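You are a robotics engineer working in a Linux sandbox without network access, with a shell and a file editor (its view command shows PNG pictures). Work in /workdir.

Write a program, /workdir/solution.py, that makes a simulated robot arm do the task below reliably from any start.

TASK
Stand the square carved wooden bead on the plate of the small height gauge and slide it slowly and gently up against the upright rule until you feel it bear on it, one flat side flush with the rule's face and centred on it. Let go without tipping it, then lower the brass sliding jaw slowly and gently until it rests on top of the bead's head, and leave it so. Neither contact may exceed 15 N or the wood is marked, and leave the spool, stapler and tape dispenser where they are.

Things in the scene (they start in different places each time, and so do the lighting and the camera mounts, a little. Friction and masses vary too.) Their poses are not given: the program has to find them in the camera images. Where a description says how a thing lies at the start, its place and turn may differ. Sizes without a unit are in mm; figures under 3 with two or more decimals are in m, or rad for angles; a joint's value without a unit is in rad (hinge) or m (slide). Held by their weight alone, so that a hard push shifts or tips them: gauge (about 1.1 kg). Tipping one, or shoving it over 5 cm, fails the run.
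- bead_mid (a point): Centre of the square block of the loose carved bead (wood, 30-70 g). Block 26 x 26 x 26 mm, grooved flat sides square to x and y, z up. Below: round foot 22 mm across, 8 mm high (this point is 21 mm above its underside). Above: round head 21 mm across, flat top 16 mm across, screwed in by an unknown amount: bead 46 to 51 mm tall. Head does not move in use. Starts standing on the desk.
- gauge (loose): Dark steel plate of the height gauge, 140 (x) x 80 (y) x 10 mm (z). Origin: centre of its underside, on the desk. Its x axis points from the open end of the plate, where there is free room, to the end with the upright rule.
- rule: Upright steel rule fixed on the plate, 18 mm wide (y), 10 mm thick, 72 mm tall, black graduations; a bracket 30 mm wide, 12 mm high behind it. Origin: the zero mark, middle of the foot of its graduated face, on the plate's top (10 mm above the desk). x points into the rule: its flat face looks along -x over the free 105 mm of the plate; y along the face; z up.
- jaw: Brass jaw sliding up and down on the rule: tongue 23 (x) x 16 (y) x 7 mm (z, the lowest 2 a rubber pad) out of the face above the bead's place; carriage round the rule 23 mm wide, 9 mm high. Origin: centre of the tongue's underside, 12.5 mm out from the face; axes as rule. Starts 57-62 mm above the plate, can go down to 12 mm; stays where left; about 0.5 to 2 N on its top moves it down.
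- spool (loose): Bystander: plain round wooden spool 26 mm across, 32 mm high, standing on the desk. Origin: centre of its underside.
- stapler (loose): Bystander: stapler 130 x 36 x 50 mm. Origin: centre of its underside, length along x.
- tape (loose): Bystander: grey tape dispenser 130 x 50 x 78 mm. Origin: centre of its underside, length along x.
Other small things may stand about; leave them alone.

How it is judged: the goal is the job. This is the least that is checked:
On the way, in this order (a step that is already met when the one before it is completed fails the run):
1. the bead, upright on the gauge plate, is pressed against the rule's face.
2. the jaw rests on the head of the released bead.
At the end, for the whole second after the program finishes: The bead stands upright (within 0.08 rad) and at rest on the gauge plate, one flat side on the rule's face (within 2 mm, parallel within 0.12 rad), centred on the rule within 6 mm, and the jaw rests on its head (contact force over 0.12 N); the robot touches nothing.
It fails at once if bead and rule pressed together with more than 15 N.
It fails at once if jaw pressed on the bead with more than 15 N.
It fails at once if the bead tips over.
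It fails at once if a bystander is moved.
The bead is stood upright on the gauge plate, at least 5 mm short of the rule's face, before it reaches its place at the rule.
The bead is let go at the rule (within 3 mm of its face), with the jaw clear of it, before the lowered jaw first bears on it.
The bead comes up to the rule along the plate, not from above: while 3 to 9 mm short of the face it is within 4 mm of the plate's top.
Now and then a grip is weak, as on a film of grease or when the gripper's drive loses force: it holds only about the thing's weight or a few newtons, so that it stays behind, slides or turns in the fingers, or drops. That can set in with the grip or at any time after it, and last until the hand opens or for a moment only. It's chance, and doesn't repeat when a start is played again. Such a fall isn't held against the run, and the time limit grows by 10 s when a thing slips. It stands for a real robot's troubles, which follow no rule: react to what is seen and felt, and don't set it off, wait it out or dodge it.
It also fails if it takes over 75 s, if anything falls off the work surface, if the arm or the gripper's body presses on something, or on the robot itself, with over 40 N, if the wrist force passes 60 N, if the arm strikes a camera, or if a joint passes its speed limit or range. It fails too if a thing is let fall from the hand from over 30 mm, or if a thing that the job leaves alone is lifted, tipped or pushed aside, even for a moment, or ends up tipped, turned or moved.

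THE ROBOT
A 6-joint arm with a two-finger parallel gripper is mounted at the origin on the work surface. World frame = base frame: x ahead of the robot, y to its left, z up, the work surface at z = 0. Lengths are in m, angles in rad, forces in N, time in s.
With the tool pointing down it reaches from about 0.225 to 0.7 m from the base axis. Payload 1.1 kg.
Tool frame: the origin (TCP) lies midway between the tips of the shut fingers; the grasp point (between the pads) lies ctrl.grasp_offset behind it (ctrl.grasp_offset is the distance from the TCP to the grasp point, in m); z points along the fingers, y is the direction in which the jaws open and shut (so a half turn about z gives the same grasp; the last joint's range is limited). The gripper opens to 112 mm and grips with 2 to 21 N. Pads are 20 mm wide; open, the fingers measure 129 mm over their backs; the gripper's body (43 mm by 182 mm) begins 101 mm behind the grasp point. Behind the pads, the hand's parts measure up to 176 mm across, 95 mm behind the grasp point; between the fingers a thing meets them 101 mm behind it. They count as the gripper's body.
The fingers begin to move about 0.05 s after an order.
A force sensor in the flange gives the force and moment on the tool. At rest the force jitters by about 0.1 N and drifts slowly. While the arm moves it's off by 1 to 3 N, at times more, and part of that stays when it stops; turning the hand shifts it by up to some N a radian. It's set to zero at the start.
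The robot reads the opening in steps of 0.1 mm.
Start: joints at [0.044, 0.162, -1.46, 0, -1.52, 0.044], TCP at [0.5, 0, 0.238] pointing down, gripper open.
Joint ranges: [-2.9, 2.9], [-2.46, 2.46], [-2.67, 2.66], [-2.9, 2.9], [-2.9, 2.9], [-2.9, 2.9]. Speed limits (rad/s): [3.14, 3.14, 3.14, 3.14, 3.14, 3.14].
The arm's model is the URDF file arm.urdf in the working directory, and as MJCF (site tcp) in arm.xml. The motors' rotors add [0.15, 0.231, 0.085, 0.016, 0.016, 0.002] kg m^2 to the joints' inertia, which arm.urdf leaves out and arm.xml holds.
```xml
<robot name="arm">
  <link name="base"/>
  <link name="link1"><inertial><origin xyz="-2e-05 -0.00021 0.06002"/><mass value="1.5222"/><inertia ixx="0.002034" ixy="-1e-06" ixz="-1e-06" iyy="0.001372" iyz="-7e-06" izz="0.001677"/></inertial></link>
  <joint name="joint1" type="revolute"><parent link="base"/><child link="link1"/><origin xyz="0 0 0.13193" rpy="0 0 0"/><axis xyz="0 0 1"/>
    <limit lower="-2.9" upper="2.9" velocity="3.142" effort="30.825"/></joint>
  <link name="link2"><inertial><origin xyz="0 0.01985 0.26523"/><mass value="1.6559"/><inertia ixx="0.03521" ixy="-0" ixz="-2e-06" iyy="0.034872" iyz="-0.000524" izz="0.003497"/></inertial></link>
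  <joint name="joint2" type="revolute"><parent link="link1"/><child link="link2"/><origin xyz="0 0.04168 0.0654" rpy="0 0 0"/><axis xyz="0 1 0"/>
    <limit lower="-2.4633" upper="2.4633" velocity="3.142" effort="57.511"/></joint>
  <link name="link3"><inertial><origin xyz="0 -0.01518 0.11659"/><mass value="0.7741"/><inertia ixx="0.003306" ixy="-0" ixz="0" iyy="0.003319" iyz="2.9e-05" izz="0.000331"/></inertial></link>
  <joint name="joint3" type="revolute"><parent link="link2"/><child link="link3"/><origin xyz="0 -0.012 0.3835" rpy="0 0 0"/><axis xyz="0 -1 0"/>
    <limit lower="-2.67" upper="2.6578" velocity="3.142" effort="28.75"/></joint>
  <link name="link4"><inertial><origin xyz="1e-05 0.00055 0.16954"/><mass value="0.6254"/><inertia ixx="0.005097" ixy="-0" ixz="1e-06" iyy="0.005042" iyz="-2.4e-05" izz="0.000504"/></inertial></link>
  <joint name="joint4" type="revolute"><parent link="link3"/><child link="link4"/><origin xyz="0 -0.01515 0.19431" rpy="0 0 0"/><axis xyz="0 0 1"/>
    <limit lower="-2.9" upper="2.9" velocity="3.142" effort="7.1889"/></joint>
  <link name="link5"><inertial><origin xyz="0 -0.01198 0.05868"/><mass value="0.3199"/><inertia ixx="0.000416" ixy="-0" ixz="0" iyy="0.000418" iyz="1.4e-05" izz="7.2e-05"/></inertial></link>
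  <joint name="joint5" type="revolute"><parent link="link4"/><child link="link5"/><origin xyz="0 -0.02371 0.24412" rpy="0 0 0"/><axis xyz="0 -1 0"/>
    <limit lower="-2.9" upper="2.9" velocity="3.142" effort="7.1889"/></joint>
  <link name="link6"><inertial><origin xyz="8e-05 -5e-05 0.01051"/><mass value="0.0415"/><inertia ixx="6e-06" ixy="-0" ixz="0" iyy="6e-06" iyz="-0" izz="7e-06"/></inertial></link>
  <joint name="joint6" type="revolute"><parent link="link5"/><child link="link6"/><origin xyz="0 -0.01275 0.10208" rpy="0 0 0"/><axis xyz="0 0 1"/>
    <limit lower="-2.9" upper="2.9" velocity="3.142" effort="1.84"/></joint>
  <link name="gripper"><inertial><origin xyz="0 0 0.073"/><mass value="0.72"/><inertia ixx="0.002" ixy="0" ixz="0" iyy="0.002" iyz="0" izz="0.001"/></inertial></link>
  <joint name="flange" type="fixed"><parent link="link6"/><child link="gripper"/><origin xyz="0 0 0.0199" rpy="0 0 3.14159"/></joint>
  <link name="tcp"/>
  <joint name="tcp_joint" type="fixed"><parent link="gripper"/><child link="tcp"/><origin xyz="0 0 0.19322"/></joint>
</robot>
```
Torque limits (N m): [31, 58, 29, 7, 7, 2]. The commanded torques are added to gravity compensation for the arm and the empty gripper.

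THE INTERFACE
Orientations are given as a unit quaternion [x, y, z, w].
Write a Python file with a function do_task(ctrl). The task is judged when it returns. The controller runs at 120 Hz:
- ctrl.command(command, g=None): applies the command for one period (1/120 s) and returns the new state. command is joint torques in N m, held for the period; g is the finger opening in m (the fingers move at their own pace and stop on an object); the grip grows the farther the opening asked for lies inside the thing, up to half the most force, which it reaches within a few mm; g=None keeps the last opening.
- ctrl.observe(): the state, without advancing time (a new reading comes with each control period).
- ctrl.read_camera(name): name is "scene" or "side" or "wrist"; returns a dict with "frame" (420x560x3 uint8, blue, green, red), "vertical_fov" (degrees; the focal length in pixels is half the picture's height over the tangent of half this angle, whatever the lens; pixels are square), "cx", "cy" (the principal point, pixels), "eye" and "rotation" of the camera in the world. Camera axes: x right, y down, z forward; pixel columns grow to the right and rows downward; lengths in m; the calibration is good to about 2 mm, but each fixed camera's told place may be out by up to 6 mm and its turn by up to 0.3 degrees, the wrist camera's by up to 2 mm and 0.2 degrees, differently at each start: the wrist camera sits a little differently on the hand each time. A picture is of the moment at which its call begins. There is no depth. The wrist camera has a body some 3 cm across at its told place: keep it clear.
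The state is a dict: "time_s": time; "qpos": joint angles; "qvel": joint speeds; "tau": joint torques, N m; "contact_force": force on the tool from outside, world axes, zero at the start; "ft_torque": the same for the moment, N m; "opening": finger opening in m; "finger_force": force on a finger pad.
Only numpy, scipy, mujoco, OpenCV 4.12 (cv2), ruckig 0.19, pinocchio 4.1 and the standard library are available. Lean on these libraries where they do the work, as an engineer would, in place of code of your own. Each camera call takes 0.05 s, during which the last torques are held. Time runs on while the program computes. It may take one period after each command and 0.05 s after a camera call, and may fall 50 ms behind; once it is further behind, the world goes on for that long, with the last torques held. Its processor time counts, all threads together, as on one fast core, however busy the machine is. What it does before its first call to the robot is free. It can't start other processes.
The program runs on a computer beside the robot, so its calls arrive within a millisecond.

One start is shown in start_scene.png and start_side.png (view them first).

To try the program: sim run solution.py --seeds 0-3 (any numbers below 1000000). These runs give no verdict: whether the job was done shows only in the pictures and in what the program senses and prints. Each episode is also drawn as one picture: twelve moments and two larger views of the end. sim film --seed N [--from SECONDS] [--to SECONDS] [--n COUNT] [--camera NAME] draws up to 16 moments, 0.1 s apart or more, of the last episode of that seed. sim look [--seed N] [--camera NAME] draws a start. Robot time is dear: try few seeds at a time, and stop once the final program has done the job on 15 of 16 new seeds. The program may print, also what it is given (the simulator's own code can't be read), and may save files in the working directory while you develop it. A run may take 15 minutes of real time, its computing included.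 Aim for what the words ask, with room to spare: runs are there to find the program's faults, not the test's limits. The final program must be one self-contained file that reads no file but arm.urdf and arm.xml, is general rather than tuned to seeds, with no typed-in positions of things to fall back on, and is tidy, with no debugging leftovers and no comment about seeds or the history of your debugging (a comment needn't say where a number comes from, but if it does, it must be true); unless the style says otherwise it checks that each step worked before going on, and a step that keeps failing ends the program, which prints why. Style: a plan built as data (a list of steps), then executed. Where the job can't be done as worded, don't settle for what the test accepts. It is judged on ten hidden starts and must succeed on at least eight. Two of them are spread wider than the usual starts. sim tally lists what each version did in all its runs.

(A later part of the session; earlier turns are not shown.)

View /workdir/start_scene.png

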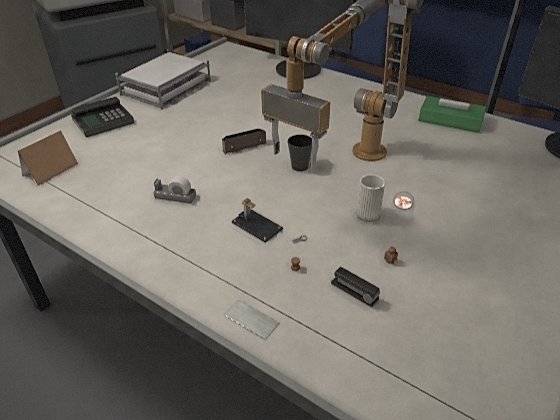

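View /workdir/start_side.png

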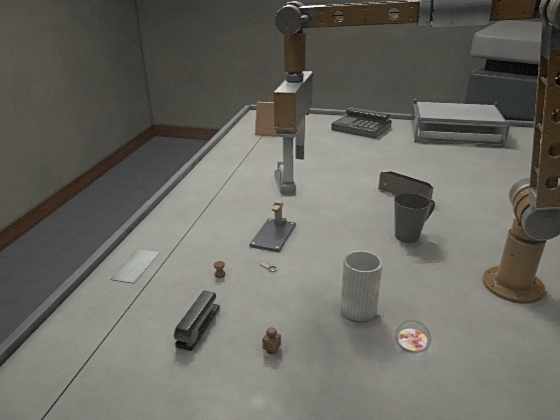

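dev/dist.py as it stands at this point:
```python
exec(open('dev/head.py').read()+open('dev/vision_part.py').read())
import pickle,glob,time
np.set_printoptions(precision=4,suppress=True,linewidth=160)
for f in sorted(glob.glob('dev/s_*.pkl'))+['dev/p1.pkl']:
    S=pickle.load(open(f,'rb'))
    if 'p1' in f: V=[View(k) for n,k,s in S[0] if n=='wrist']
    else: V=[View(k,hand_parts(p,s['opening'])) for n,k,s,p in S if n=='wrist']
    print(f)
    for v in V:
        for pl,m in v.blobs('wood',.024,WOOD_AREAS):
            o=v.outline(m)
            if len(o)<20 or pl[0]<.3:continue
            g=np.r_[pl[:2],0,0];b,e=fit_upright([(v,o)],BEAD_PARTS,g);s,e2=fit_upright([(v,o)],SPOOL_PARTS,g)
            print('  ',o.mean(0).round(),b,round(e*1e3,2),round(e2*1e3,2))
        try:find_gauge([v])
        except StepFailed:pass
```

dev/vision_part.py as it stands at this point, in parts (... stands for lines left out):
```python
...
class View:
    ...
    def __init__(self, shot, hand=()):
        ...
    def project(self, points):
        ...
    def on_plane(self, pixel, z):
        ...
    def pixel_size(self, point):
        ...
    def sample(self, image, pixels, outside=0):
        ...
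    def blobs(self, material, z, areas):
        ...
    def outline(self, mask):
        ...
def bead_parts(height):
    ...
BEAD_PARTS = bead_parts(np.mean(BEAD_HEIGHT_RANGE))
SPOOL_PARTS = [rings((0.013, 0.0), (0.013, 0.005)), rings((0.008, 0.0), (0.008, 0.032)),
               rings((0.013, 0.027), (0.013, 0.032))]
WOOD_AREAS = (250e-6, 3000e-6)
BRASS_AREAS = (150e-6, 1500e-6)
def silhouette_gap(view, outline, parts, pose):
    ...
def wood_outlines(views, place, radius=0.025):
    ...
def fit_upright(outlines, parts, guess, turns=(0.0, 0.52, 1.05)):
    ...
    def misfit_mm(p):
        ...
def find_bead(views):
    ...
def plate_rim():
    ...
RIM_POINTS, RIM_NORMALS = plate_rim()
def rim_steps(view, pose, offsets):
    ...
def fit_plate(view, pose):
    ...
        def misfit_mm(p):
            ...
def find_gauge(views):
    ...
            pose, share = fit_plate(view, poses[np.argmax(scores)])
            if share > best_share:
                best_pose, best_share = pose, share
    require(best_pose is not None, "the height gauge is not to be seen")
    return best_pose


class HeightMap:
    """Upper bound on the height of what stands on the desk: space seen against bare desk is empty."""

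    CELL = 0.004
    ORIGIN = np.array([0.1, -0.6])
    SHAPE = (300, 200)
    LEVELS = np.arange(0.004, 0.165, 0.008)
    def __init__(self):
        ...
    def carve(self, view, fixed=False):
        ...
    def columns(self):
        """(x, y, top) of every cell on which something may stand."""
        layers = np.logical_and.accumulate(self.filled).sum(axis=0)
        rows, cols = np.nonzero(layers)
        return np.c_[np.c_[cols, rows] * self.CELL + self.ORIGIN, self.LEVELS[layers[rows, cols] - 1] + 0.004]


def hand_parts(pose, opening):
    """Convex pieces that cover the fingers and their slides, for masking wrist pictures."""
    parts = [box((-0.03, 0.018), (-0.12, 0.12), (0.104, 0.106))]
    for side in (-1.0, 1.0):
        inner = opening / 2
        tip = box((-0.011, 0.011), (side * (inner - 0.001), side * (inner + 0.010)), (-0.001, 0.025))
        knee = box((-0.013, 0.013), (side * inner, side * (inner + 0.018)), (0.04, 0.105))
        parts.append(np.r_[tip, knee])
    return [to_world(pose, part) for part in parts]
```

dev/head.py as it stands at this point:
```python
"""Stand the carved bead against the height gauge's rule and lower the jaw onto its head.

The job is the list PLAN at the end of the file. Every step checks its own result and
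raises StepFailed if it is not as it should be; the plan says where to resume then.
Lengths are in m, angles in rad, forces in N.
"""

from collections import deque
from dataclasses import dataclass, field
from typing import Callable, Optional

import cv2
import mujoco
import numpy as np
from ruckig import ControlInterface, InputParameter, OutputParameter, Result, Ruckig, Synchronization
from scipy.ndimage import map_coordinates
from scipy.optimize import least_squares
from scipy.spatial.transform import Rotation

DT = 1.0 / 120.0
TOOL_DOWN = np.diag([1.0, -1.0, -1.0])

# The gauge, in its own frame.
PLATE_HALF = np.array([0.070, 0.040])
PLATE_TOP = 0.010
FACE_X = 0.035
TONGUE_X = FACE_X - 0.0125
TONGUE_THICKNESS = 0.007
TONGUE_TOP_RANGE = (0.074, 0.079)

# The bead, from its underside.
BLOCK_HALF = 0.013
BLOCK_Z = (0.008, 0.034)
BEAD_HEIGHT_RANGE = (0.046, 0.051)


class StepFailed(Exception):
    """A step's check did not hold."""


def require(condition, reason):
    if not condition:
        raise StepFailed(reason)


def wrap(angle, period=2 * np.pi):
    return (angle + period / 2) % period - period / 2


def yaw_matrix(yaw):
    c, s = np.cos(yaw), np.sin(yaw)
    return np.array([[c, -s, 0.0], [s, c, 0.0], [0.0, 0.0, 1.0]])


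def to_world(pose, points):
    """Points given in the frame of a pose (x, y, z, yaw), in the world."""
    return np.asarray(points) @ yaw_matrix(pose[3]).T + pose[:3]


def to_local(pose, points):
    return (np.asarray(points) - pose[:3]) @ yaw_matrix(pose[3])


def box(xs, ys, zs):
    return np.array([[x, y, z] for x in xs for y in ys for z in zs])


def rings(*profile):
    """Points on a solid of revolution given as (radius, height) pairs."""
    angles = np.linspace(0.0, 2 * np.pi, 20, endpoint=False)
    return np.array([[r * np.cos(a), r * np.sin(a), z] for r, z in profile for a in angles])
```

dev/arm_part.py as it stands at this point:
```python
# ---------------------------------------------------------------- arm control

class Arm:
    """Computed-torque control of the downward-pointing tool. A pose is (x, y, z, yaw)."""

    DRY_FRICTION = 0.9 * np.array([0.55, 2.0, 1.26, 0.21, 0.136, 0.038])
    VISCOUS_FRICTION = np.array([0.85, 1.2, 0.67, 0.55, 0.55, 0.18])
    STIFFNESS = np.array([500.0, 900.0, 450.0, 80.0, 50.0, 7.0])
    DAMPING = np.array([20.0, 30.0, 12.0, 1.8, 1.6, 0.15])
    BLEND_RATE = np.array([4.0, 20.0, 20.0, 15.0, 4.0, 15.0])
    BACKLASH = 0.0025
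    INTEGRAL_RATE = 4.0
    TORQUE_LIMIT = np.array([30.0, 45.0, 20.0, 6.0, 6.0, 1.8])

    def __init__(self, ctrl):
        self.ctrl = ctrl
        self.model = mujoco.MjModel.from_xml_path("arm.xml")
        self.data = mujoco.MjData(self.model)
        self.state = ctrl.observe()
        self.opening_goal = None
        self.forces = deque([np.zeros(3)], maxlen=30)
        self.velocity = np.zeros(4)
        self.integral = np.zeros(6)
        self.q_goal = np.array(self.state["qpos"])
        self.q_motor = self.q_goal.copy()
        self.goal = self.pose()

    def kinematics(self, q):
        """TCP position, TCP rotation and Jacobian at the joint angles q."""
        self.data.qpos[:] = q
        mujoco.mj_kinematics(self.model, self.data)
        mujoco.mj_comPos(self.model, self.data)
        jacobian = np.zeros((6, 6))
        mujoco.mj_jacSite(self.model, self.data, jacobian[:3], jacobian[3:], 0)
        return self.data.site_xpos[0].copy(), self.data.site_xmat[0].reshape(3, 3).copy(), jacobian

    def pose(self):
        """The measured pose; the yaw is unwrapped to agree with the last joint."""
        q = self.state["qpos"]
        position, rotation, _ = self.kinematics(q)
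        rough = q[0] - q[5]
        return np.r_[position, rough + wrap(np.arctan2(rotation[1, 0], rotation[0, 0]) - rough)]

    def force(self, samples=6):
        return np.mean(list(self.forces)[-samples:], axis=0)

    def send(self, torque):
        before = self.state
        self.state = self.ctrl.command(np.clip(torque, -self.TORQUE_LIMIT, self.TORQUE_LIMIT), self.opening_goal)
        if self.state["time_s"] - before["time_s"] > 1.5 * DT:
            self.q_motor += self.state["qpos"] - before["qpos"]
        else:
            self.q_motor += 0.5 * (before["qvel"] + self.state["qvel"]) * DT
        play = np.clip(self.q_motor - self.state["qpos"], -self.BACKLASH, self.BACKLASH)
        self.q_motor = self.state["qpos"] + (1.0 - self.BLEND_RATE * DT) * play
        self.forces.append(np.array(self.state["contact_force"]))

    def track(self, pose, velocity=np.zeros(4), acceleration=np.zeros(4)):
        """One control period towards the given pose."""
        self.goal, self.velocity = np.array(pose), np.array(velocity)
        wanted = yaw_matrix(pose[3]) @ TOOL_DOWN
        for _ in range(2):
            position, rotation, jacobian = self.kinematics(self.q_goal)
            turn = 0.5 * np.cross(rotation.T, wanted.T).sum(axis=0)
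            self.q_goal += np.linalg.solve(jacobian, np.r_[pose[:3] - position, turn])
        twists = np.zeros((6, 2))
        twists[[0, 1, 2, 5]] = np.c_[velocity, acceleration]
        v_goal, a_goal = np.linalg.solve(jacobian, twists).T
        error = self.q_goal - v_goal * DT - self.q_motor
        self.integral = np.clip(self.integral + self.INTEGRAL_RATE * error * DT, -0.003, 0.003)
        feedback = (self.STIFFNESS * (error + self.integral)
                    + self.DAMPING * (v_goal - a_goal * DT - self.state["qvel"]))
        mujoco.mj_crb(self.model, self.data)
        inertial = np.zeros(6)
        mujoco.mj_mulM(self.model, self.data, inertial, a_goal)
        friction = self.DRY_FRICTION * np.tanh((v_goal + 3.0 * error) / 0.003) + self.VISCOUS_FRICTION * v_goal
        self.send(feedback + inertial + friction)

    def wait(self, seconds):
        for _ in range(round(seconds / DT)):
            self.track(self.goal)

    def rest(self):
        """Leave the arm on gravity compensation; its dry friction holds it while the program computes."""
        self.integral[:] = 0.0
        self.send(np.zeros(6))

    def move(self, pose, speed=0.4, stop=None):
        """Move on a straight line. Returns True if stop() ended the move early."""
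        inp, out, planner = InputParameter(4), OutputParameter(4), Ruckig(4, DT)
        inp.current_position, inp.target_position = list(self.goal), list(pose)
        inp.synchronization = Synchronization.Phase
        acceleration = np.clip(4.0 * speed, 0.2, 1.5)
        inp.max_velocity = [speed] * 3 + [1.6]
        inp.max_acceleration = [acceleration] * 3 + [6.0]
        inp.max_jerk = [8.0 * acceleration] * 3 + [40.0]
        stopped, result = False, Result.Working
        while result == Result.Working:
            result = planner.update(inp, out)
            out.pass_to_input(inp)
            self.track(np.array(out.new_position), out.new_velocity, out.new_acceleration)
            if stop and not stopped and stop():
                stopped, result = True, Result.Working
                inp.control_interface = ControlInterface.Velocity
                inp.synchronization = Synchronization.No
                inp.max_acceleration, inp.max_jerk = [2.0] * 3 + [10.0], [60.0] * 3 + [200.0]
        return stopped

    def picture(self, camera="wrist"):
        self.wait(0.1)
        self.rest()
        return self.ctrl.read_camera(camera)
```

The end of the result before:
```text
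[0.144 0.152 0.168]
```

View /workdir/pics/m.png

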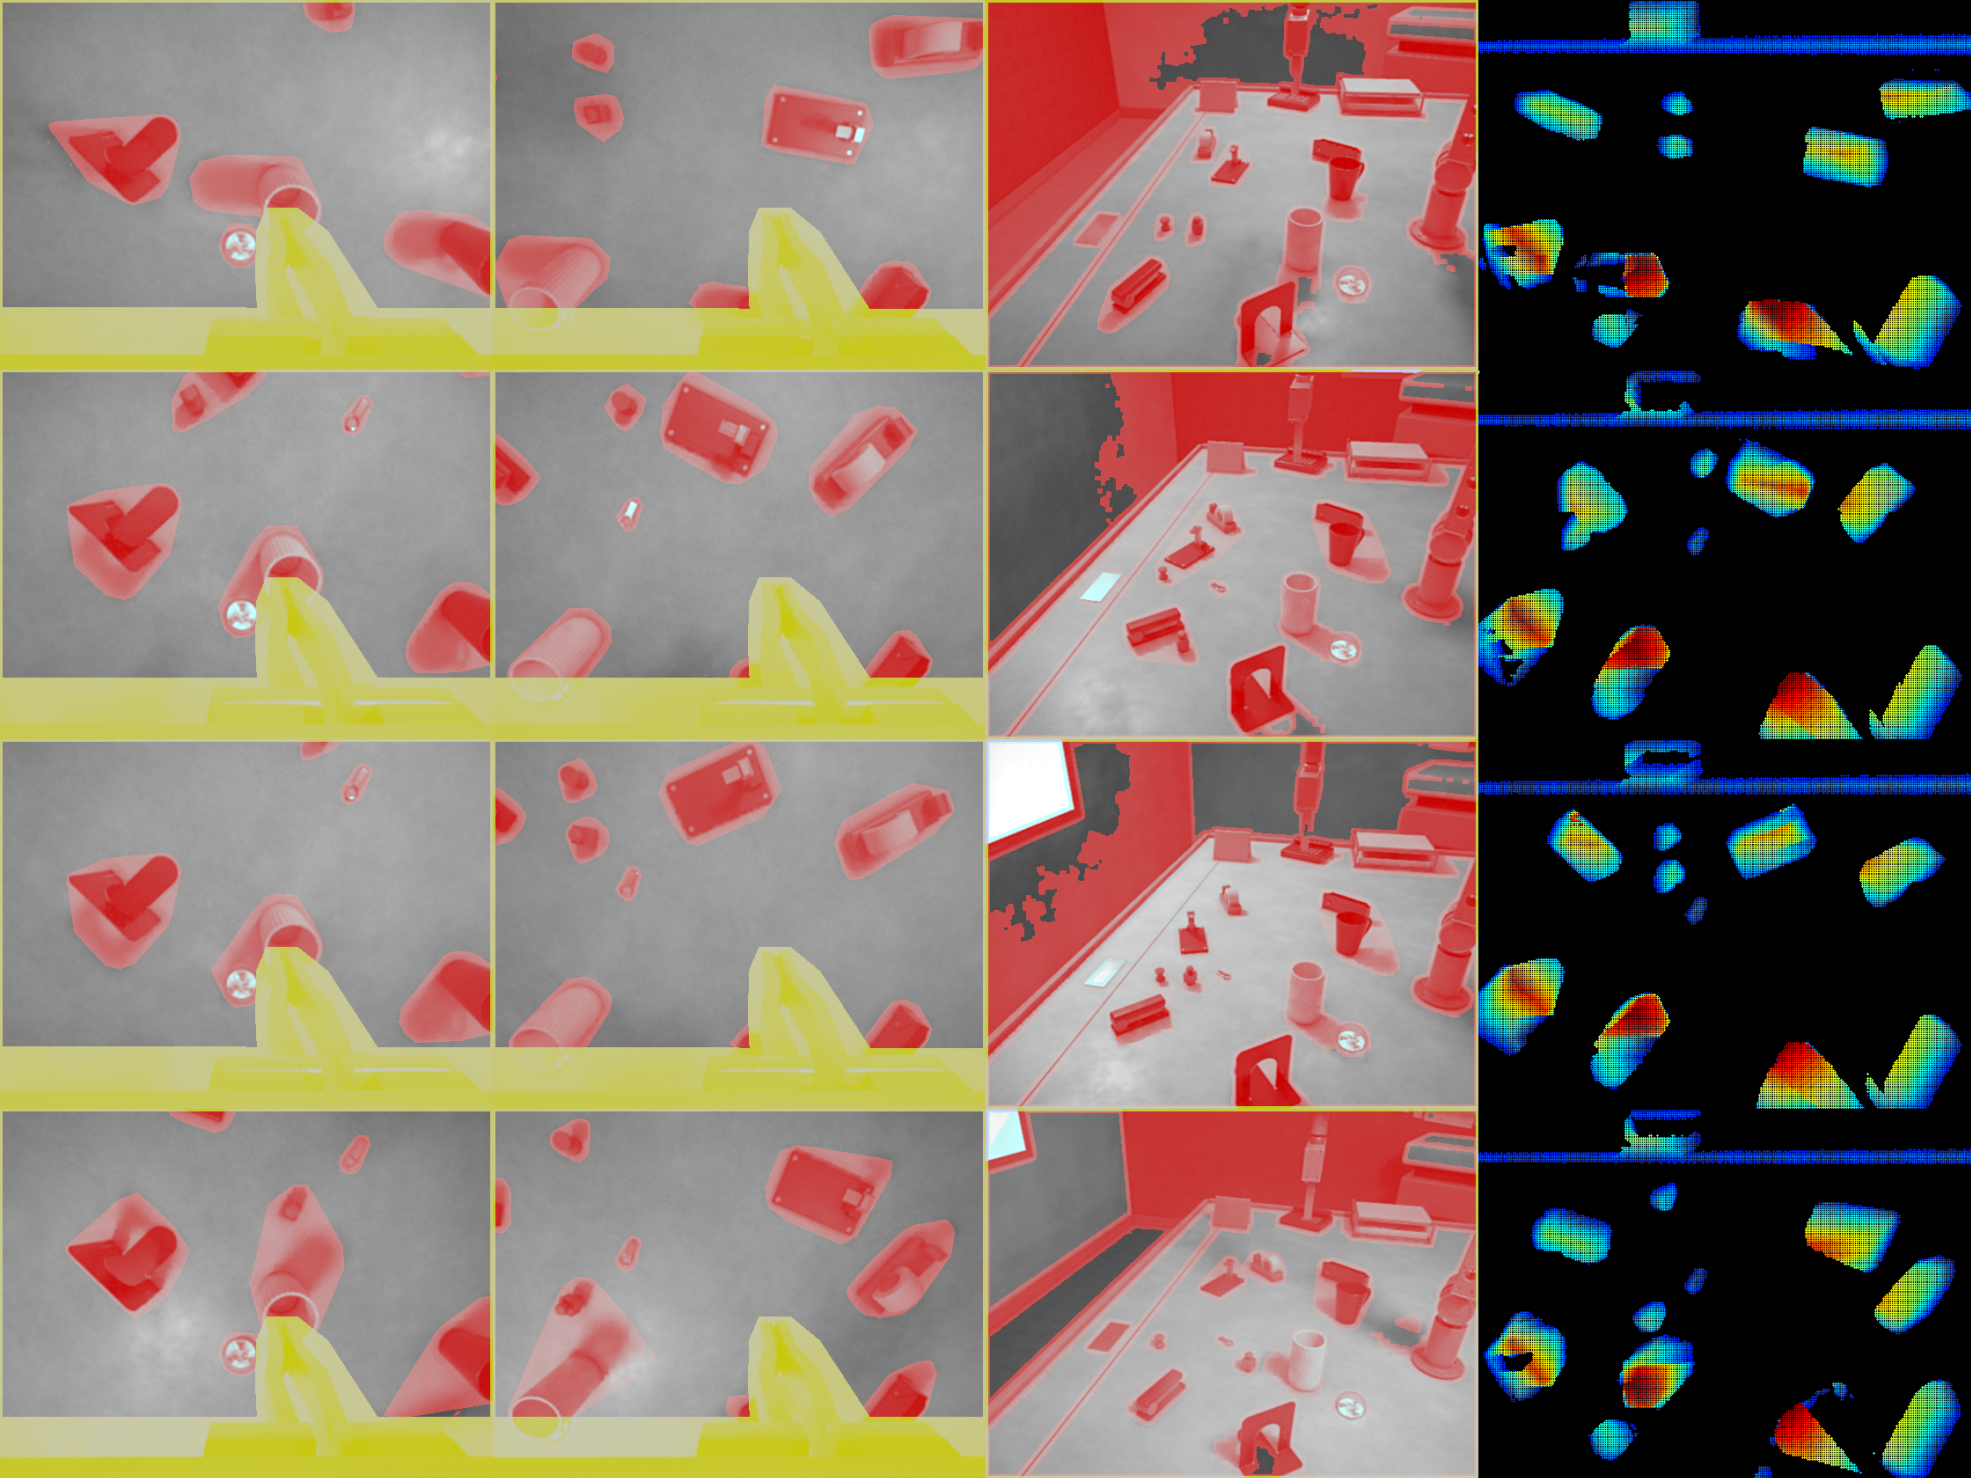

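```bash
cd /workdir; python - <<'E'
s=open('dev/vision_part.py').read()
a=s.index('class HeightMap');b=s.index('def hand_parts')
s=s[:a]+'''def filled_out(mask, closing, largest):
    """The mask with gaps closed and every patch below the given area grown to its convex hull."""
    mask = cv2.morphologyEx(mask.astype(np.uint8), cv2.MORPH_CLOSE, np.ones((closing, closing), np.uint8))
    contours, _ = cv2.findContours(mask, cv2.RETR_LIST, cv2.CHAIN_APPROX_SIMPLE)
    for hull in map(cv2.convexHull, contours):
        if cv2.contourArea(hull) < largest:
            cv2.fillConvexPoly(mask, hull, 1)
    return mask


class HeightMap:
    """Upper bound on the height of what stands on the desk: space seen against bare desk is empty.

    `possible` is whatever is not plainly desk, shadows included; `solid` is only what is dark or wooden.
    """

    CELL = 0.004
    ORIGIN = np.array([0.1, -0.6])
    SHAPE = (300, 200)
    LEVELS = np.arange(0.004, 0.16, 0.008)

    def __init__(self):
        self.possible = np.ones((len(self.LEVELS), *self.SHAPE), bool)
        self.solid = self.possible.copy()

    def add(self, view, fixed=False):
        """Take in a picture. The fixed cameras are noisier and less exactly placed, so they get a margin."""
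        smooth = cv2.GaussianBlur(view.grey, (0, 0), 0.8)
        slope = cv2.magnitude(cv2.Sobel(smooth, -1, 1, 0), cv2.Sobel(smooth, -1, 0, 1)) / 8.0
        shown = view.hidden == 0
        solid = ((smooth < 0.47) | (view.warmth > 0.06)) & shown
        if fixed:
            things = filled_out(solid | (slope > 0.028) & shown, 7, 6000)
            self.carve(self.possible, view, cv2.dilate(things, np.ones((5, 5), np.uint8)))
        else:
            self.carve(self.possible, view, filled_out(solid | (slope > 0.016) & shown, 11, 25000))
            self.carve(self.solid, view, filled_out(solid, 3, 25000))

    def carve(self, volume, view, things):
        bare = 1 - (things | view.hidden)
        for level, z in enumerate(self.LEVELS):
            cell_to_ray = np.c_[self.CELL * np.eye(3, 2), np.r_[self.ORIGIN, z] - view.eye]
            volume[level] &= cv2.warpPerspective(bare, view.matrix @ cell_to_ray, self.SHAPE[::-1],
                                                 flags=cv2.INTER_NEAREST | cv2.WARP_INVERSE_MAP) == 0

    def columns(self, volume):
        layers = np.logical_and.accumulate(volume).sum(axis=0)
        rows, cols = np.nonzero(layers)
        return np.c_[np.c_[cols, rows] * self.CELL + self.ORIGIN, self.LEVELS[layers[rows, cols] - 1] + 0.004]

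    def obstacles(self, bead, gauge):
        """(x, y, top) of everything but the bead and the plate. Next to those two, shadows are not counted."""
        kept = []
        for volume, around_bead, around_plate in ((self.possible, 0.06, 0.035), (self.possible & self.solid, 0.027, 0.014)):
            columns = self.columns(volume)
            off_bead = np.linalg.norm(columns[:, :2] - bead[:2], axis=1) > around_bead
            off_plate = (np.abs(to_local(gauge, columns)[:, :2]) > PLATE_HALF + around_plate).any(axis=1)
            kept.append(columns[off_bead & off_plate])
        tongue = box(np.linspace(FACE_X - 0.024, FACE_X, 5), (-0.008, 0.0, 0.008), [RULE_TOP])
        rule = box(np.linspace(FACE_X, FACE_X + 0.012, 3), (-0.012, 0.0, 0.012), [RULE_TOP])
        return np.concatenate(kept + [to_world(gauge, tongue), to_world(gauge, rule)])


'''+s[b:]
open('dev/vision_part.py','w').write(s)
s=open('dev/head.py').read()
s=s.replace("FACE_X = 0.035\n","FACE_X = 0.035\nRULE_TOP = 0.082\n")
open('dev/head.py','w').write(s)
s=open('dev/arm_part.py').read()
a=s.index('    def picture')
s=s[:a]+'''    def relax(self):
        """Stop pushing: take the present pose as the goal."""
        self.goal = self.pose()
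        self.integral[:] = 0.0

    def set_opening(self, opening, speed=None):
        """Move the fingers, at a limited speed if one is given, and wait until they are still."""
        if speed:
            start = self.state["opening"]
            for self.opening_goal in np.linspace(start, opening, 2 + int(abs(opening - start) / speed / DT)):
                self.wait(DT)
        self.opening_goal = opening
        for _ in range(15):
            before = self.state["opening"]
            self.wait(0.1)
            if abs(self.state["opening"] - before) < 0.0003:
                break

    def tare(self):
        """The force reading at rest, which stands for no contact at this pose."""
        self.wait(0.25)
        return self.force(20)

    def reaches(self, pose):
        """Whether the last joint stays well inside its range at the pose."""
        return abs(np.arctan2(pose[1], pose[0]) - pose[3]) < 2.75

    def look(self, camera="wrist"):
        self.wait(0.1)
        self.rest()
        hand = hand_parts(self.pose(), self.state["opening"]) if camera == "wrist" else ()
        shot = self.ctrl.read_camera(camera)
        DEV_SHOTS.append((camera, shot, dict(self.state), self.pose()))  #DEV
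        return View(shot, hand)


'''
s=s.replace("self.goal, self.velocity = np.array(pose), np.array(velocity)","self.goal = np.array(pose)").replace("        self.velocity = np.zeros(4)\n","")
s=s.replace('''        self.forces.append(np.array(self.state["contact_force"]))
''','''        self.forces.append(np.array(self.state["contact_force"]))
        DEV_LOG.append(np.r_[self.state["time_s"], self.pose(), self.goal, self.forces[-1], self.state["opening"], self.state["finger_force"]])  #DEV
''')
open('dev/arm_part.py','w').write(s)
E
cat > dev/job_part.py <<'E'
# ---------------------------------------------------------------- clearance

GRIP_HEIGHT = 0.021       # grasp point above the bead's underside
OPEN = 0.046              # finger opening around the bead
SHUT_ON_BEAD = 0.016
TRAVEL_Z = 0.17           # TCP height for moves with the empty hand
HOVER = 0.007             # the carried bead's underside above the plate
TURN_X = -0.045           # gauge x at which the hand is turned into line with the rule
STAND_X = FACE_X - BLOCK_HALF - 0.030
SEAT_X = FACE_X - BLOCK_HALF


def hand_blocks(opening):
    """The hand as blocks: (centre x, centre y, half length, half width, underside above the TCP)."""
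    return [(0.0, 0.0, 0.011, opening / 2 + 0.009, 0.0),
            (0.0, 0.0, 0.013, opening / 2 + 0.018, 0.025),
            (0.0, 0.0, 0.022, 0.091, 0.106),
            (0.074, 0.022, 0.02, 0.02, 0.15)]


def block_distances(pose, blocks, obstacles):
    """Per block and obstacle: the level distance between them, and how far the obstacle rises above the block."""
    local = to_local(pose, obstacles)
    blocks = np.array(blocks)[:, None]
    outside = np.maximum(np.abs(local[:, :2] - blocks[..., :2]) - blocks[..., 2:4], 0.0)
    return np.linalg.norm(outside, axis=-1), local[:, 2] - blocks[..., 4]


def clearance(pose, blocks, obstacles):
    distance, rise = block_distances(pose, blocks, obstacles)
    return distance[rise > 0].min(initial=1.0)


def height_needed(route, blocks, obstacles):
    """Lowest TCP height at which the blocks pass over every obstacle within 10 mm of the route."""
    needed = 0.0
    for start, end in zip(route, route[1:]):
        middle, length = (start[:2] + end[:2]) / 2, np.linalg.norm(end[:2] - start[:2])
        near = obstacles[np.linalg.norm(obstacles[:, :2] - middle, axis=1) < length / 2 + 0.12]
        near = near[(near[:, 2] > 0.1) | (segment_distance(near[:, :2], start[:2], end[:2]) < 0.05)]
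        for pose in np.linspace(start, end, 2 + int(length / 0.015 + abs(end[3] - start[3]) / 0.2)):
            distance, rise = block_distances(pose * [1, 1, 0, 1], blocks, near)
            needed = max(needed, rise[distance < 0.010].max(initial=0.0))
    return needed


def segment_distance(points, start, end):
    span = end - start
    share = np.clip((points - start) @ span / max(span @ span, 1e-9), 0.0, 1.0)
    return np.linalg.norm(points - start - share[:, None] * span, axis=1)


# ---------------------------------------------------------------- the steps

@dataclass
class Job:
    """What the steps know and pass on to each other."""

    arm: Arm
    tcp_height: float                             # TCP above the underside of the held bead
    heights: HeightMap = field(default_factory=HeightMap)
    obstacles: Optional[np.ndarray] = None
    gauge: Optional[np.ndarray] = None
    bead: Optional[np.ndarray] = None
    camera: Optional[np.ndarray] = None           # the wrist camera's place relative to the TCP
    work_yaw: float = 0.0                         # hand yaw at the rule
    held_at: Optional[np.ndarray] = None          # the bead's place relative to the TCP, as the camera sees it
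    held_misfit: float = 0.0
    grip_force: float = 0.0
    no_load: Optional[np.ndarray] = None          # force reading just before the bead meets the plate

    def over_gauge(self, x, z):
        """Hand pose over the gauge's centre line."""
        return np.r_[to_world(self.gauge, [x, 0.0, z]), self.work_yaw]

    def holding_at(self, x, above_plate):
        """Hand pose that puts the held bead over the gauge's centre line."""
        pose = self.over_gauge(x, PLATE_TOP + above_plate + self.tcp_height)
        pose[:2] -= (yaw_matrix(self.work_yaw) @ self.held_at)[:2]
        return pose

    def camera_over(self, point, yaw):
        return np.r_[point[:2] - (yaw_matrix(yaw) @ self.camera)[:2], TRAVEL_Z, yaw]

    def off_plate(self, point):
        """How far a point lies outside the plate's outline; negative over the plate."""
        return (np.abs(to_local(self.gauge, point[:3])[:2]) - PLATE_HALF).max()

    def ground(self, point):
        return PLATE_TOP if self.off_plate(point) < 0 else 0.0


def at_height(pose, z):
    return np.r_[pose[:2], z, pose[3]]


def measure_bead(view, guess, turns=(0.0, 0.52, 1.05), radius=0.025):
    outlines = wood_outlines([view], guess[:3] + [0.0, 0.0, 0.024], radius)
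    require(outlines, "the bead is not where it should be")
    pose, misfit = fit_upright(outlines, BEAD_PARTS, guess, turns)
    print('  bead', pose.round(4), round(misfit * 1e3, 2), len(outlines[0][1]))  #DEV
    return pose, misfit


def survey(job):
    """Fly over the desk; find the bead and the gauge, and map everything else."""
    arm, views = job.arm, []
    arm.opening_goal = 0.0
    for x, y in ((0.57, 0.2), (0.41, 0.2), (0.41, -0.17), (0.57, -0.17)):
        arm.move(np.array([x, y, 0.31, 0.0]), 0.5)
        views.append(arm.look())
        job.heights.add(views[-1])
    job.camera = to_local(arm.pose(), views[-1].eye)
    for camera in ("side", "scene"):
        job.heights.add(arm.look(camera), fixed=True)
    job.gauge, job.bead = find_gauge(views), find_bead(views)
    job.obstacles = job.heights.obstacles(job.bead, job.gauge)


def measure_gauge(job):
    """Fit the plate from straight above, with the hand turned as it will be at the rule."""
    arm = job.arm
    yaws = [wrap(job.gauge[3] + np.pi), wrap(job.gauge[3])]
    job.work_yaw = next(yaw for yaw in yaws if arm.reaches(np.r_[job.gauge[:3], yaw]))
    arm.move(job.camera_over(job.gauge, job.work_yaw))
    pose, share = fit_plate(arm.look(), job.gauge)
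    require(share > 0.5, "the plate's edges do not fit")
    job.work_yaw += pose[3] - job.gauge[3]
    job.gauge = pose


def grasp_pose(job):
    """Of the four square grasps, one with room around it and little turning to do."""
    def merit(pose):
        room = min(clearance(pose, hand_blocks(OPEN), job.obstacles), 0.015)
        return room - 0.001 * abs(pose[3] - (job.work_yaw if job.bead[2] > 0 else np.clip(job.work_yaw, -0.3, 0.3)))

    first = wrap(job.bead[3], np.pi / 2)
    poses = [np.r_[job.bead[:2], job.bead[2] + job.tcp_height, first + k * np.pi / 2] for k in range(-2, 3)]
    print('  grasps', [(round(p[3], 2), round(clearance(p, hand_blocks(OPEN), job.obstacles), 4)) for p in poses])  #DEV
    return max(filter(job.arm.reaches, poses), key=merit)


def approach_bead(job):
    """Come down over the bead, measuring it again on the way."""
    arm = job.arm
    arm.opening_goal = OPEN
    grasp = grasp_pose(job)
    arm.move(job.camera_over(job.bead, grasp[3]), 0.5)
    job.bead, misfit = measure_bead(arm.look(), job.bead)
    require(misfit < 0.002, "what was taken for the bead does not have its outline")
    arm.move(at_height(grasp_pose(job), TRAVEL_Z))


def grip_bead(job):
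    """Straddle the block, close on two of its flat sides, and note how it sits in the hand."""
    arm = job.arm
    grasp = grasp_pose(job)
    arm.move(at_height(grasp, job.bead[2] + 0.085), 0.3)
    job.bead, misfit = measure_bead(arm.look(), job.bead, turns=(0.0,))
    require(misfit < 0.002, "the bead is not standing upright")
    grasp = np.r_[job.bead[:2], grasp[2], grasp[3] + wrap(job.bead[3] - grasp[3], np.pi / 2)]
    arm.move(at_height(grasp, arm.goal[2]))
    no_load = arm.force(20)
    require(not arm.move(grasp, 0.07, lambda: arm.force()[2] - no_load[2] > 4.0), "the fingers met something")
    arm.set_opening(SHUT_ON_BEAD, speed=0.05)
    job.grip_force = arm.state["finger_force"]
    print('  grip', arm.state["opening"], job.grip_force)  #DEV
    require(abs(arm.state["opening"] - 2 * BLOCK_HALF) < 0.002, "the fingers did not close on the block's flat sides")
    job.held_at, job.held_misfit = bead_in_hand(job)


def bead_in_hand(job):
    view = job.arm.look()
    hand = job.arm.pose()
    pose, misfit = measure_bead(view, hand - [0.0, 0.0, job.tcp_height, 0.0], turns=(0.0,))
    print('  in hand', (to_local(hand, pose[:3]) * 1e3).round(1), round(pose[3] - hand[3], 3), job.arm.state["opening"], job.arm.state["finger_force"])  #DEV
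    return to_local(hand, pose[:3]), misfit


def grip_lost(job):
    state = job.arm.state
    return abs(state["opening"] - 2 * BLOCK_HALF) > 0.0025 or state["finger_force"] < 0.4 * job.grip_force


def check_held(job):
    require(not grip_lost(job), "the grip has given way")
    place, misfit = bead_in_hand(job)
    require(np.linalg.norm(place - job.held_at) < 0.002 and misfit < job.held_misfit + 0.0008,
            "the bead has slipped in the fingers")


def carry_to(job, pose, speed=0.12):
    """Move the held bead, stopping if the grip gives way or the hand is knocked."""
    arm = job.arm

    def trouble():
        return grip_lost(job) or np.linalg.norm(arm.force(4) - arm.force(30)) > 5.0

    require(not arm.move(pose, speed, trouble), "the grip gave way or the bead met something")


def plan_route(job):
    """Level route to the plate's open end: as low as the obstacles allow, so that a slip is no fall.

    The bead travels along the direction in which the fingers shut if there is room to turn,
    because that way the pads guide it even without friction.
    """
    start, end = job.arm.goal, job.holding_at(TURN_X, HOVER)
    if job.bead[2] > 0:
        route = [start, np.r_[end[:3], start[3]], end]
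        return [at_height(pose, PLATE_TOP + 0.002 + job.tcp_height) for pose in route]
    blocks = hand_blocks(2 * BLOCK_HALF) + [(0.0, 0.0, BLOCK_HALF, BLOCK_HALF, -job.tcp_height)]
    span = end[:2] - start[:2]
    across = np.array([-span[1], span[0]]) / np.linalg.norm(span)
    sideways = start[3] + wrap(np.arctan2(across[1], across[0]) - start[3], np.pi)
    options = []
    for yaw, penalty in ((sideways, 0.0), (start[3], 0.01)):
        for detour in (0.0, 0.03, -0.03, 0.06, -0.06, 0.1, -0.1):
            via = [np.r_[start[:2] + span / 2 + detour * across, 0.0, yaw]] if detour else []
            route = [start, np.r_[start[:3], yaw], *via, np.r_[end[:3], yaw], end]
            if all(map(job.arm.reaches, route)):
                needed = height_needed(route, blocks, job.obstacles)
                options.append((needed + penalty + 0.15 * abs(detour), needed, route))
                if not needed:
                    break
    _, needed, route = min(options, key=lambda option: option[0])
    print('  routes', [(round(c, 3), round(n, 3)) for c, n, _ in options], [p.round(3) for p in route])  #DEV
    return [at_height(pose, max(needed + 0.006, end[2])) for pose in route]


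def carry_bead(job):
    """Lift the bead and bring it over the plate, looking at it on the way."""
    route = plan_route(job)
    carry_to(job, route[0], 0.06)
    check_held(job)
    for start, end in zip(route, route[1:]):
        for pose in np.linspace(start, end, 50):
            if job.off_plate(start) > 0.03 > job.off_plate(pose):
                carry_to(job, pose)
                check_held(job)
                break
        carry_to(job, end)
    if route[-1][2] > job.holding_at(TURN_X, HOVER)[2]:
        carry_to(job, job.holding_at(TURN_X, HOVER), 0.06)
    check_held(job)


def touch_down(arm, lowest, no_load, force=1.5):
    """Go down slowly until something bears on the hand. Returns whether it did."""
    felt = arm.move(at_height(arm.goal, lowest), 0.006, lambda: arm.force()[2] - no_load[2] > force)
    print('  touch', felt, arm.pose().round(4), (arm.force() - no_load).round(1))  #DEV
    return felt


def stand_bead(job):
    """Stand the bead on the plate, clear of the jaw's tongue."""
    arm = job.arm
    carry_to(job, job.holding_at(STAND_X, 0.003), 0.06)
    job.no_load = arm.tare()
    standing = PLATE_TOP + job.tcp_height
    require(touch_down(arm, standing - 0.003, job.no_load), "the plate was not felt under the bead")
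    require(abs(arm.pose()[2] - standing) < 0.0025, "the bead met the plate at the wrong height")


def slide_to_rule(job):
    """Slide the bead along the plate, bearing lightly on it, until the rule is felt."""
    arm = job.arm
    forward = yaw_matrix(job.gauge[3])[:, 0]
    seat = job.holding_at(SEAT_X, 0.0)
    level, speed, drag = arm.goal[2], 0.0, deque(maxlen=60)
    while True:
        to_go = (seat[:3] - arm.pose()[:3]) @ forward
        load = arm.force() - job.no_load
        if to_go > 0.005:
            drag.append(-load @ forward)
        push = -load @ forward - np.mean(drag)
        if push > 2.2:
            break
        require(to_go > -0.0035 and not grip_lost(job), "the rule was not felt: the bead gives in the fingers")
        speed += np.clip((0.012 if to_go > 0.008 else 0.004) - speed, -0.05 * DT, 0.05 * DT)
        climb = np.clip(0.0012 * (load[2] - 1.0), -0.002, 0.002)
        velocity = np.r_[speed * forward[:2], climb, 0.0]
        goal = arm.goal + velocity * DT
        goal[2] = np.clip(goal[2], level - 0.001, level + 0.001)
        arm.track(goal, velocity)
    print('  rule', round(to_go, 4), round(push, 2), load.round(1), np.mean(drag).round(2), arm.goal[2] - level)  #DEV
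    arm.wait(0.15)
    arm.relax()
    require(to_go < 0.003, "the bead was stopped short of the rule")


def let_go(job):
    """Open slowly and rise above the rule."""
    arm = job.arm
    arm.set_opening(2 * BLOCK_HALF + 0.003, speed=0.015)
    arm.set_opening(OPEN)
    require(arm.state["opening"] > OPEN - 0.003, "the fingers did not open")
    job.bead = np.r_[arm.goal[:2], job.ground(arm.goal), arm.goal[3]]
    arm.move(at_height(arm.goal, RULE_TOP + 0.012), 0.1)


def check_seat(job):
    """See that the bead stands flush and centred at the rule."""
    arm = job.arm
    if abs(wrap(job.work_yaw - job.gauge[3])) < np.pi / 2:
        arm.move(job.camera_over(job.over_gauge(-0.07, 0.0), job.work_yaw + np.pi / 2 * np.sign(-job.work_yaw)))
    view = arm.look()
    job.bead, misfit = measure_bead(view, np.r_[to_world(job.gauge, [SEAT_X, 0.0, PLATE_TOP]), job.gauge[3]], turns=(0.0,))
    x, y, _ = to_local(job.gauge, job.bead[:3])
    turn = wrap(job.bead[3] - job.gauge[3], np.pi / 2)
    print(f"  gap {1000 * (SEAT_X - x):.1f} mm, off centre {1000 * y:.1f} mm, turned {turn:.3f} rad")
    require(misfit < 0.002 and SEAT_X - x < 0.002 and abs(y) < 0.004 and abs(turn) < 0.1,
            "the bead is not flush and centred at the rule")


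def lower_jaw(job):
    """Push the tongue down with the shut fingertips until the bead's head is felt under it."""
    arm = job.arm
    arm.opening_goal = 0.0
    above = job.over_gauge(FACE_X - 0.017, RULE_TOP + 0.012)
    arm.move(above, 0.2)
    arm.set_opening(0.0)
    arm.move(at_height(above, TONGUE_TOP_RANGE[1] + 0.003), 0.05)
    lowest, highest = PLATE_TOP + TONGUE_THICKNESS + np.array(BEAD_HEIGHT_RANGE)
    felt = touch_down(arm, lowest - 0.004, arm.tare(), force=4.5)
    reached = arm.pose()[2]
    arm.move(at_height(above, reached + 0.003), 0.01)
    arm.move(above, 0.1)
    require(felt and lowest - 0.002 < reached < highest + 0.002, "the jaw did not stop at the height of the bead's head")


def stand_clear(job):
    job.arm.opening_goal = OPEN
    job.arm.move(at_height(job.arm.goal, RULE_TOP + 0.02), 0.1)
    job.arm.set_opening(OPEN)


def set_down(job):
    """After trouble: stand the bead where it is if it is still in the hand, rise, and find it again."""
    arm = job.arm
    if 0.012 < arm.state["opening"] < OPEN - 0.006:
        x, y, _ = to_local(job.gauge, arm.goal[:3])
        if abs(job.off_plate(arm.goal)) < 0.016:
            inside = np.clip([x, y], 0.02 - PLATE_HALF, PLATE_HALF - 0.02)
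            arm.move(np.r_[to_world(job.gauge, [*inside, arm.goal[2]]), arm.goal[3]], 0.04)
        standing = job.ground(arm.goal) + job.tcp_height
        no_load = arm.tare()
        arm.move(at_height(arm.goal, standing), 0.02, lambda: arm.force()[2] - no_load[2] > 2.5)
        arm.relax()
        let_go(job)
    arm.opening_goal = OPEN
    arm.move(at_height(arm.goal, RULE_TOP + 0.012), 0.1)
    print('  lost?')  #DEV


# ---------------------------------------------------------------- the plan

@dataclass(frozen=True)
class Step:
    name: str
    run: Callable[[Job], None]
    resume_at: Optional[str] = None               # where to go on after a failure; by default the same step
    recover: Optional[Callable[[Job], None]] = None
    tries: int = 3


PLAN = [
    Step("survey", survey, tries=2),
    Step("measure gauge", measure_gauge, "survey", tries=2),
    Step("approach bead", approach_bead, "survey", tries=2),
    Step("grip bead", grip_bead, "grip bead", set_down),
    Step("carry bead", carry_bead, "grip bead", set_down),
    Step("stand bead", stand_bead, "grip bead", set_down),
    Step("slide to rule", slide_to_rule, "grip bead", set_down),
    Step("let go", let_go),
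    Step("check seat", check_seat, "grip bead"),
    Step("lower jaw", lower_jaw, tries=2),
    Step("stand clear", stand_clear),
    Step("check result", check_seat, tries=1),
]


def execute(plan, job):
    names = [step.name for step in plan]
    failures = dict.fromkeys(names, 0)
    index = 0
    while index < len(plan):
        step = plan[index]
        print(f"{job.arm.state['time_s']:5.1f} s  {step.name}")
        try:
            step.run(job)
            index += 1
        except StepFailed as reason:
            print(f"  failed: {reason}")
            failures[step.name] += 1
            if step.recover:
                step.recover(job)
            require(failures[step.name] < step.tries, f"'{step.name}' keeps failing: {reason}")
            index = names.index(step.resume_at or step.name)


def do_task(ctrl):
    job = Job(Arm(ctrl), tcp_height=GRIP_HEIGHT - ctrl.grasp_offset)
    try:
        execute(PLAN, job)
        print("done: the jaw rests on the bead")
    except StepFailed as reason:
        print(f"gave up: {reason}")
    finally:  #DEV
        import pickle, os  #DEV
        pickle.dump((DEV_SHOTS, np.array(DEV_LOG), job.obstacles, job.gauge), open(name := 'dev/r_%d.pkl' % (DEV_SHOTS[0][1]['frame'].astype(int).sum() % 100000), 'wb')); print(name)  #DEV
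    job.arm.wait(0.1)
    job.arm.rest()
DEV_SHOTS, DEV_LOG = [], []  #DEV
E
cat > dev/build.sh <<'E'
cd /workdir; cat dev/head.py dev/vision_part.py dev/arm_part.py dev/job_part.py > dev/dev.py; grep -v '#DEV' dev/dev.py > solution.py
E
sh dev/build.sh; sim run dev/dev.py --seeds 0
```

```text
seed 0: ran (51.41 s, 0.18 s of it while the program computed)
  peaks (forces smoothed over 0.04 s; joint_speed as a share of its limit): {'wrist_N': 2.13, 'joint_speed': 0.58}
  printed:
      0.0 s  survey
    plate [ 0.4771 -0.1148  0.     -2.1019] -0.0438 0.14 0.77
    plate [ 0.475  -0.1142  0.     -2.1008] -0.0087 0.44 0.73
    plate [0.2982 0.1754 0.     2.8902] 0.0154 1.37 0.11
    plate [ 0.4739 -0.1173  0.     -2.1071] -0.0395 0.23 0.81
    cand [0.7199 0.1042 0.     1.2851] 3.52 1.28 2
    cand [0.5904 0.2927 0.     0.7889] 0.98 2.1 2
    cand [0.2273 0.2314 0.     1.4069] 7.58 7.59 2
      4.5 s  measure gauge
    plate [ 0.4751 -0.1164  0.     -2.1034] -0.0044 0.28 0.73
      6.0 s  approach bead
      grasps [(np.float64(-3.92), np.float64(0.0171)), (np.float64(-2.35), np.float64(0.0175)), (np.float64(-0.78), np.float64(0.0171)), (np.float64(0.79), np.float64(0.0175)), (np.float64(2.36), np.float64(0.0171))]
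      bead [0.5908 0.2911 0.     0.7796] 0.64 78
      grasps [(np.float64(-2.36), np.float64(0.016)), (np.float64(-0.79), np.float64(0.0175)), (np.float64(0.78), np.float64(0.016)), (np.float64(2.35), np.float64(0.0175)), (np.float64(3.92), np.float64(0.016))]
      8.0 s  grip bead
      grasps [(np.float64(-2.36), np.float64(0.016)), (np.float64(-0.79), np.float64(0.0175)), (np.float64(0.78), np.float64(0.016)), (np.float64(2.35), np.float64(0.0175)), (np.float64(3.92), np.float64(0.016))]
      bead [0.5912 0.2907 0.     0.7783] 0.81 71
      grip 0.025993 10.491811037063599
      bead [5.933e-01 2.895e-01 2.000e-04 8.746e-01] 1.3 29
      in hand [-0.  -3.3 -9.5] 0.094 0.025993 10.491895973682404
     11.3 s  carry bead
      routes [(np.float64(0.042), np.float64(0.042)), (np.float64(0.086), np.float64(0.082)), (np.float64(0.046), np.float64(0.042)), (np.float64(0.099), np.float64(0.09)), (0.009, 0.0), (np.float64(0.084), np.float64(0.074)), (np.float64(0.096), np.float64(0.082)), (np.float64(0.062), np.float64(0.048)), (np.float64(0.109), np.float64(0.09)), (np.float64(0.042), np.float64(0.023)), (np.float64(0.115), np.float64(0.09)), (np.float64(0.071), np.float64(0.046))] [array([0.591, 0.291, 0.009, 0.778]), array([ 0.591,  0.291,  0.009, -0.256]), array([ 0.485,  0.123,  0.   , -0.256]), array([ 0.495, -0.076,  0.027, -0.256]), array([ 0.495, -0.076,  0.027,  1.038])]
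      bead [0.5938 0.2874 0.0167 0.88  ] 1.4 32
      in hand [-0.2 -4.4 -9.5] 0.101 0.025993 10.491823554039001
      bead [ 0.4908 -0.0123  0.017  -0.2696] 0.94 29
      in hand [-0.3 -1.5 -9.5] -0.012 0.025993 10.492057800292969
      bead [ 0.4956 -0.0767  0.017   1.0288] 0.53 29
      in hand [-0.3 -1.  -9.5] -0.008 0.025993 10.491856187582016
      failed: the bead has slipped in the fingers
      lost?
     21.8 s  grip bead
      grasps [(np.float64(-3.67), np.float64(0.0164)), (np.float64(-2.1), np.float64(0.0444)), (np.float64(-0.53), np.float64(0.0164)), (np.float64(1.04), np.float64(0.0444)), (np.float64(2.61), np.float64(0.0164))]
      bead [ 0.4957 -0.0769  0.01    1.0397] 0.44 72
      grip 0.025993 10.499378889799118
      bead [ 0.4969 -0.0773  0.0102  1.0282] 0.56 29
      in hand [ 0.2 -1.  -9.5] -0.012 0.025993 10.499327033758163
     24.6 s  carry bead
      bead [ 0.4963 -0.0773  0.0116  1.0119] 0.56 29
      in hand [ 0.3 -1.2 -9.5] -0.028 0.025993 10.499691814184189
      bead [ 0.4973 -0.0777  0.0119  1.0437] 0.74 31
      in hand [ 0.3 -1.9 -9.5] 0.004 0.025993 10.499663650989532
     25.5 s  stand bead
      touch True [ 0.4783 -0.1093  0.0197  1.0378] [0.9 0.4 2. ]
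     27.4 s  slide to rule
      failed: the rule was not felt: the bead gives in the fingers
      lost?
     34.5 s  grip bead
      grasps [(np.float64(-3.67), np.float64(0.0)), (np.float64(-2.1), np.float64(0.0)), (np.float64(-0.53), np.float64(0.0)), (np.float64(1.04), np.float64(0.0)), (np.float64(2.61), np.float64(0.0))]
      bead [ 0.4638 -0.135   0.01    1.0371] 0.39 48
      grip 0.025993 10.49865111708641
      failed: the bead is not where it should be
      lost?
     39.7 s  grip bead
      grasps [(np.float64(-3.68), np.float64(0.0)), (np.float64(-2.1), np.float64(0.0)), (np.float64(-0.53), np.float64(0.0)), (np.float64(1.04), np.float64(0.0)), (np.float64(2.61), np.float64(0.0))]
      bead [ 0.4645 -0.1356  0.01    1.0314] 0.32 49
      grip 0.025993 10.4867984354496
      failed: the bead is not where it should be
      lost?
     44.8 s  grip bead
      grasps [(np.float64(-3.68), np.float64(0.0)), (np.float64(-2.11), np.float64(0.0)), (np.float64(-0.54), np.float64(0.0)), (np.float64(1.03), np.float64(0.0)), (np.float64(2.6), np.float64(0.0))]
      bead [ 0.4653 -0.1359  0.01    1.0176] 0.38 48
      grip 0.025993 10.417784750461578
      failed: the bead is not where it should be
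      lost?
    gave up: 'grip bead' keeps failing: the bead is not where it should be
    dev/r_34708.pkl
seed 0 drawn, picture: /workdir/pics/film_11_0.png
1 run
```

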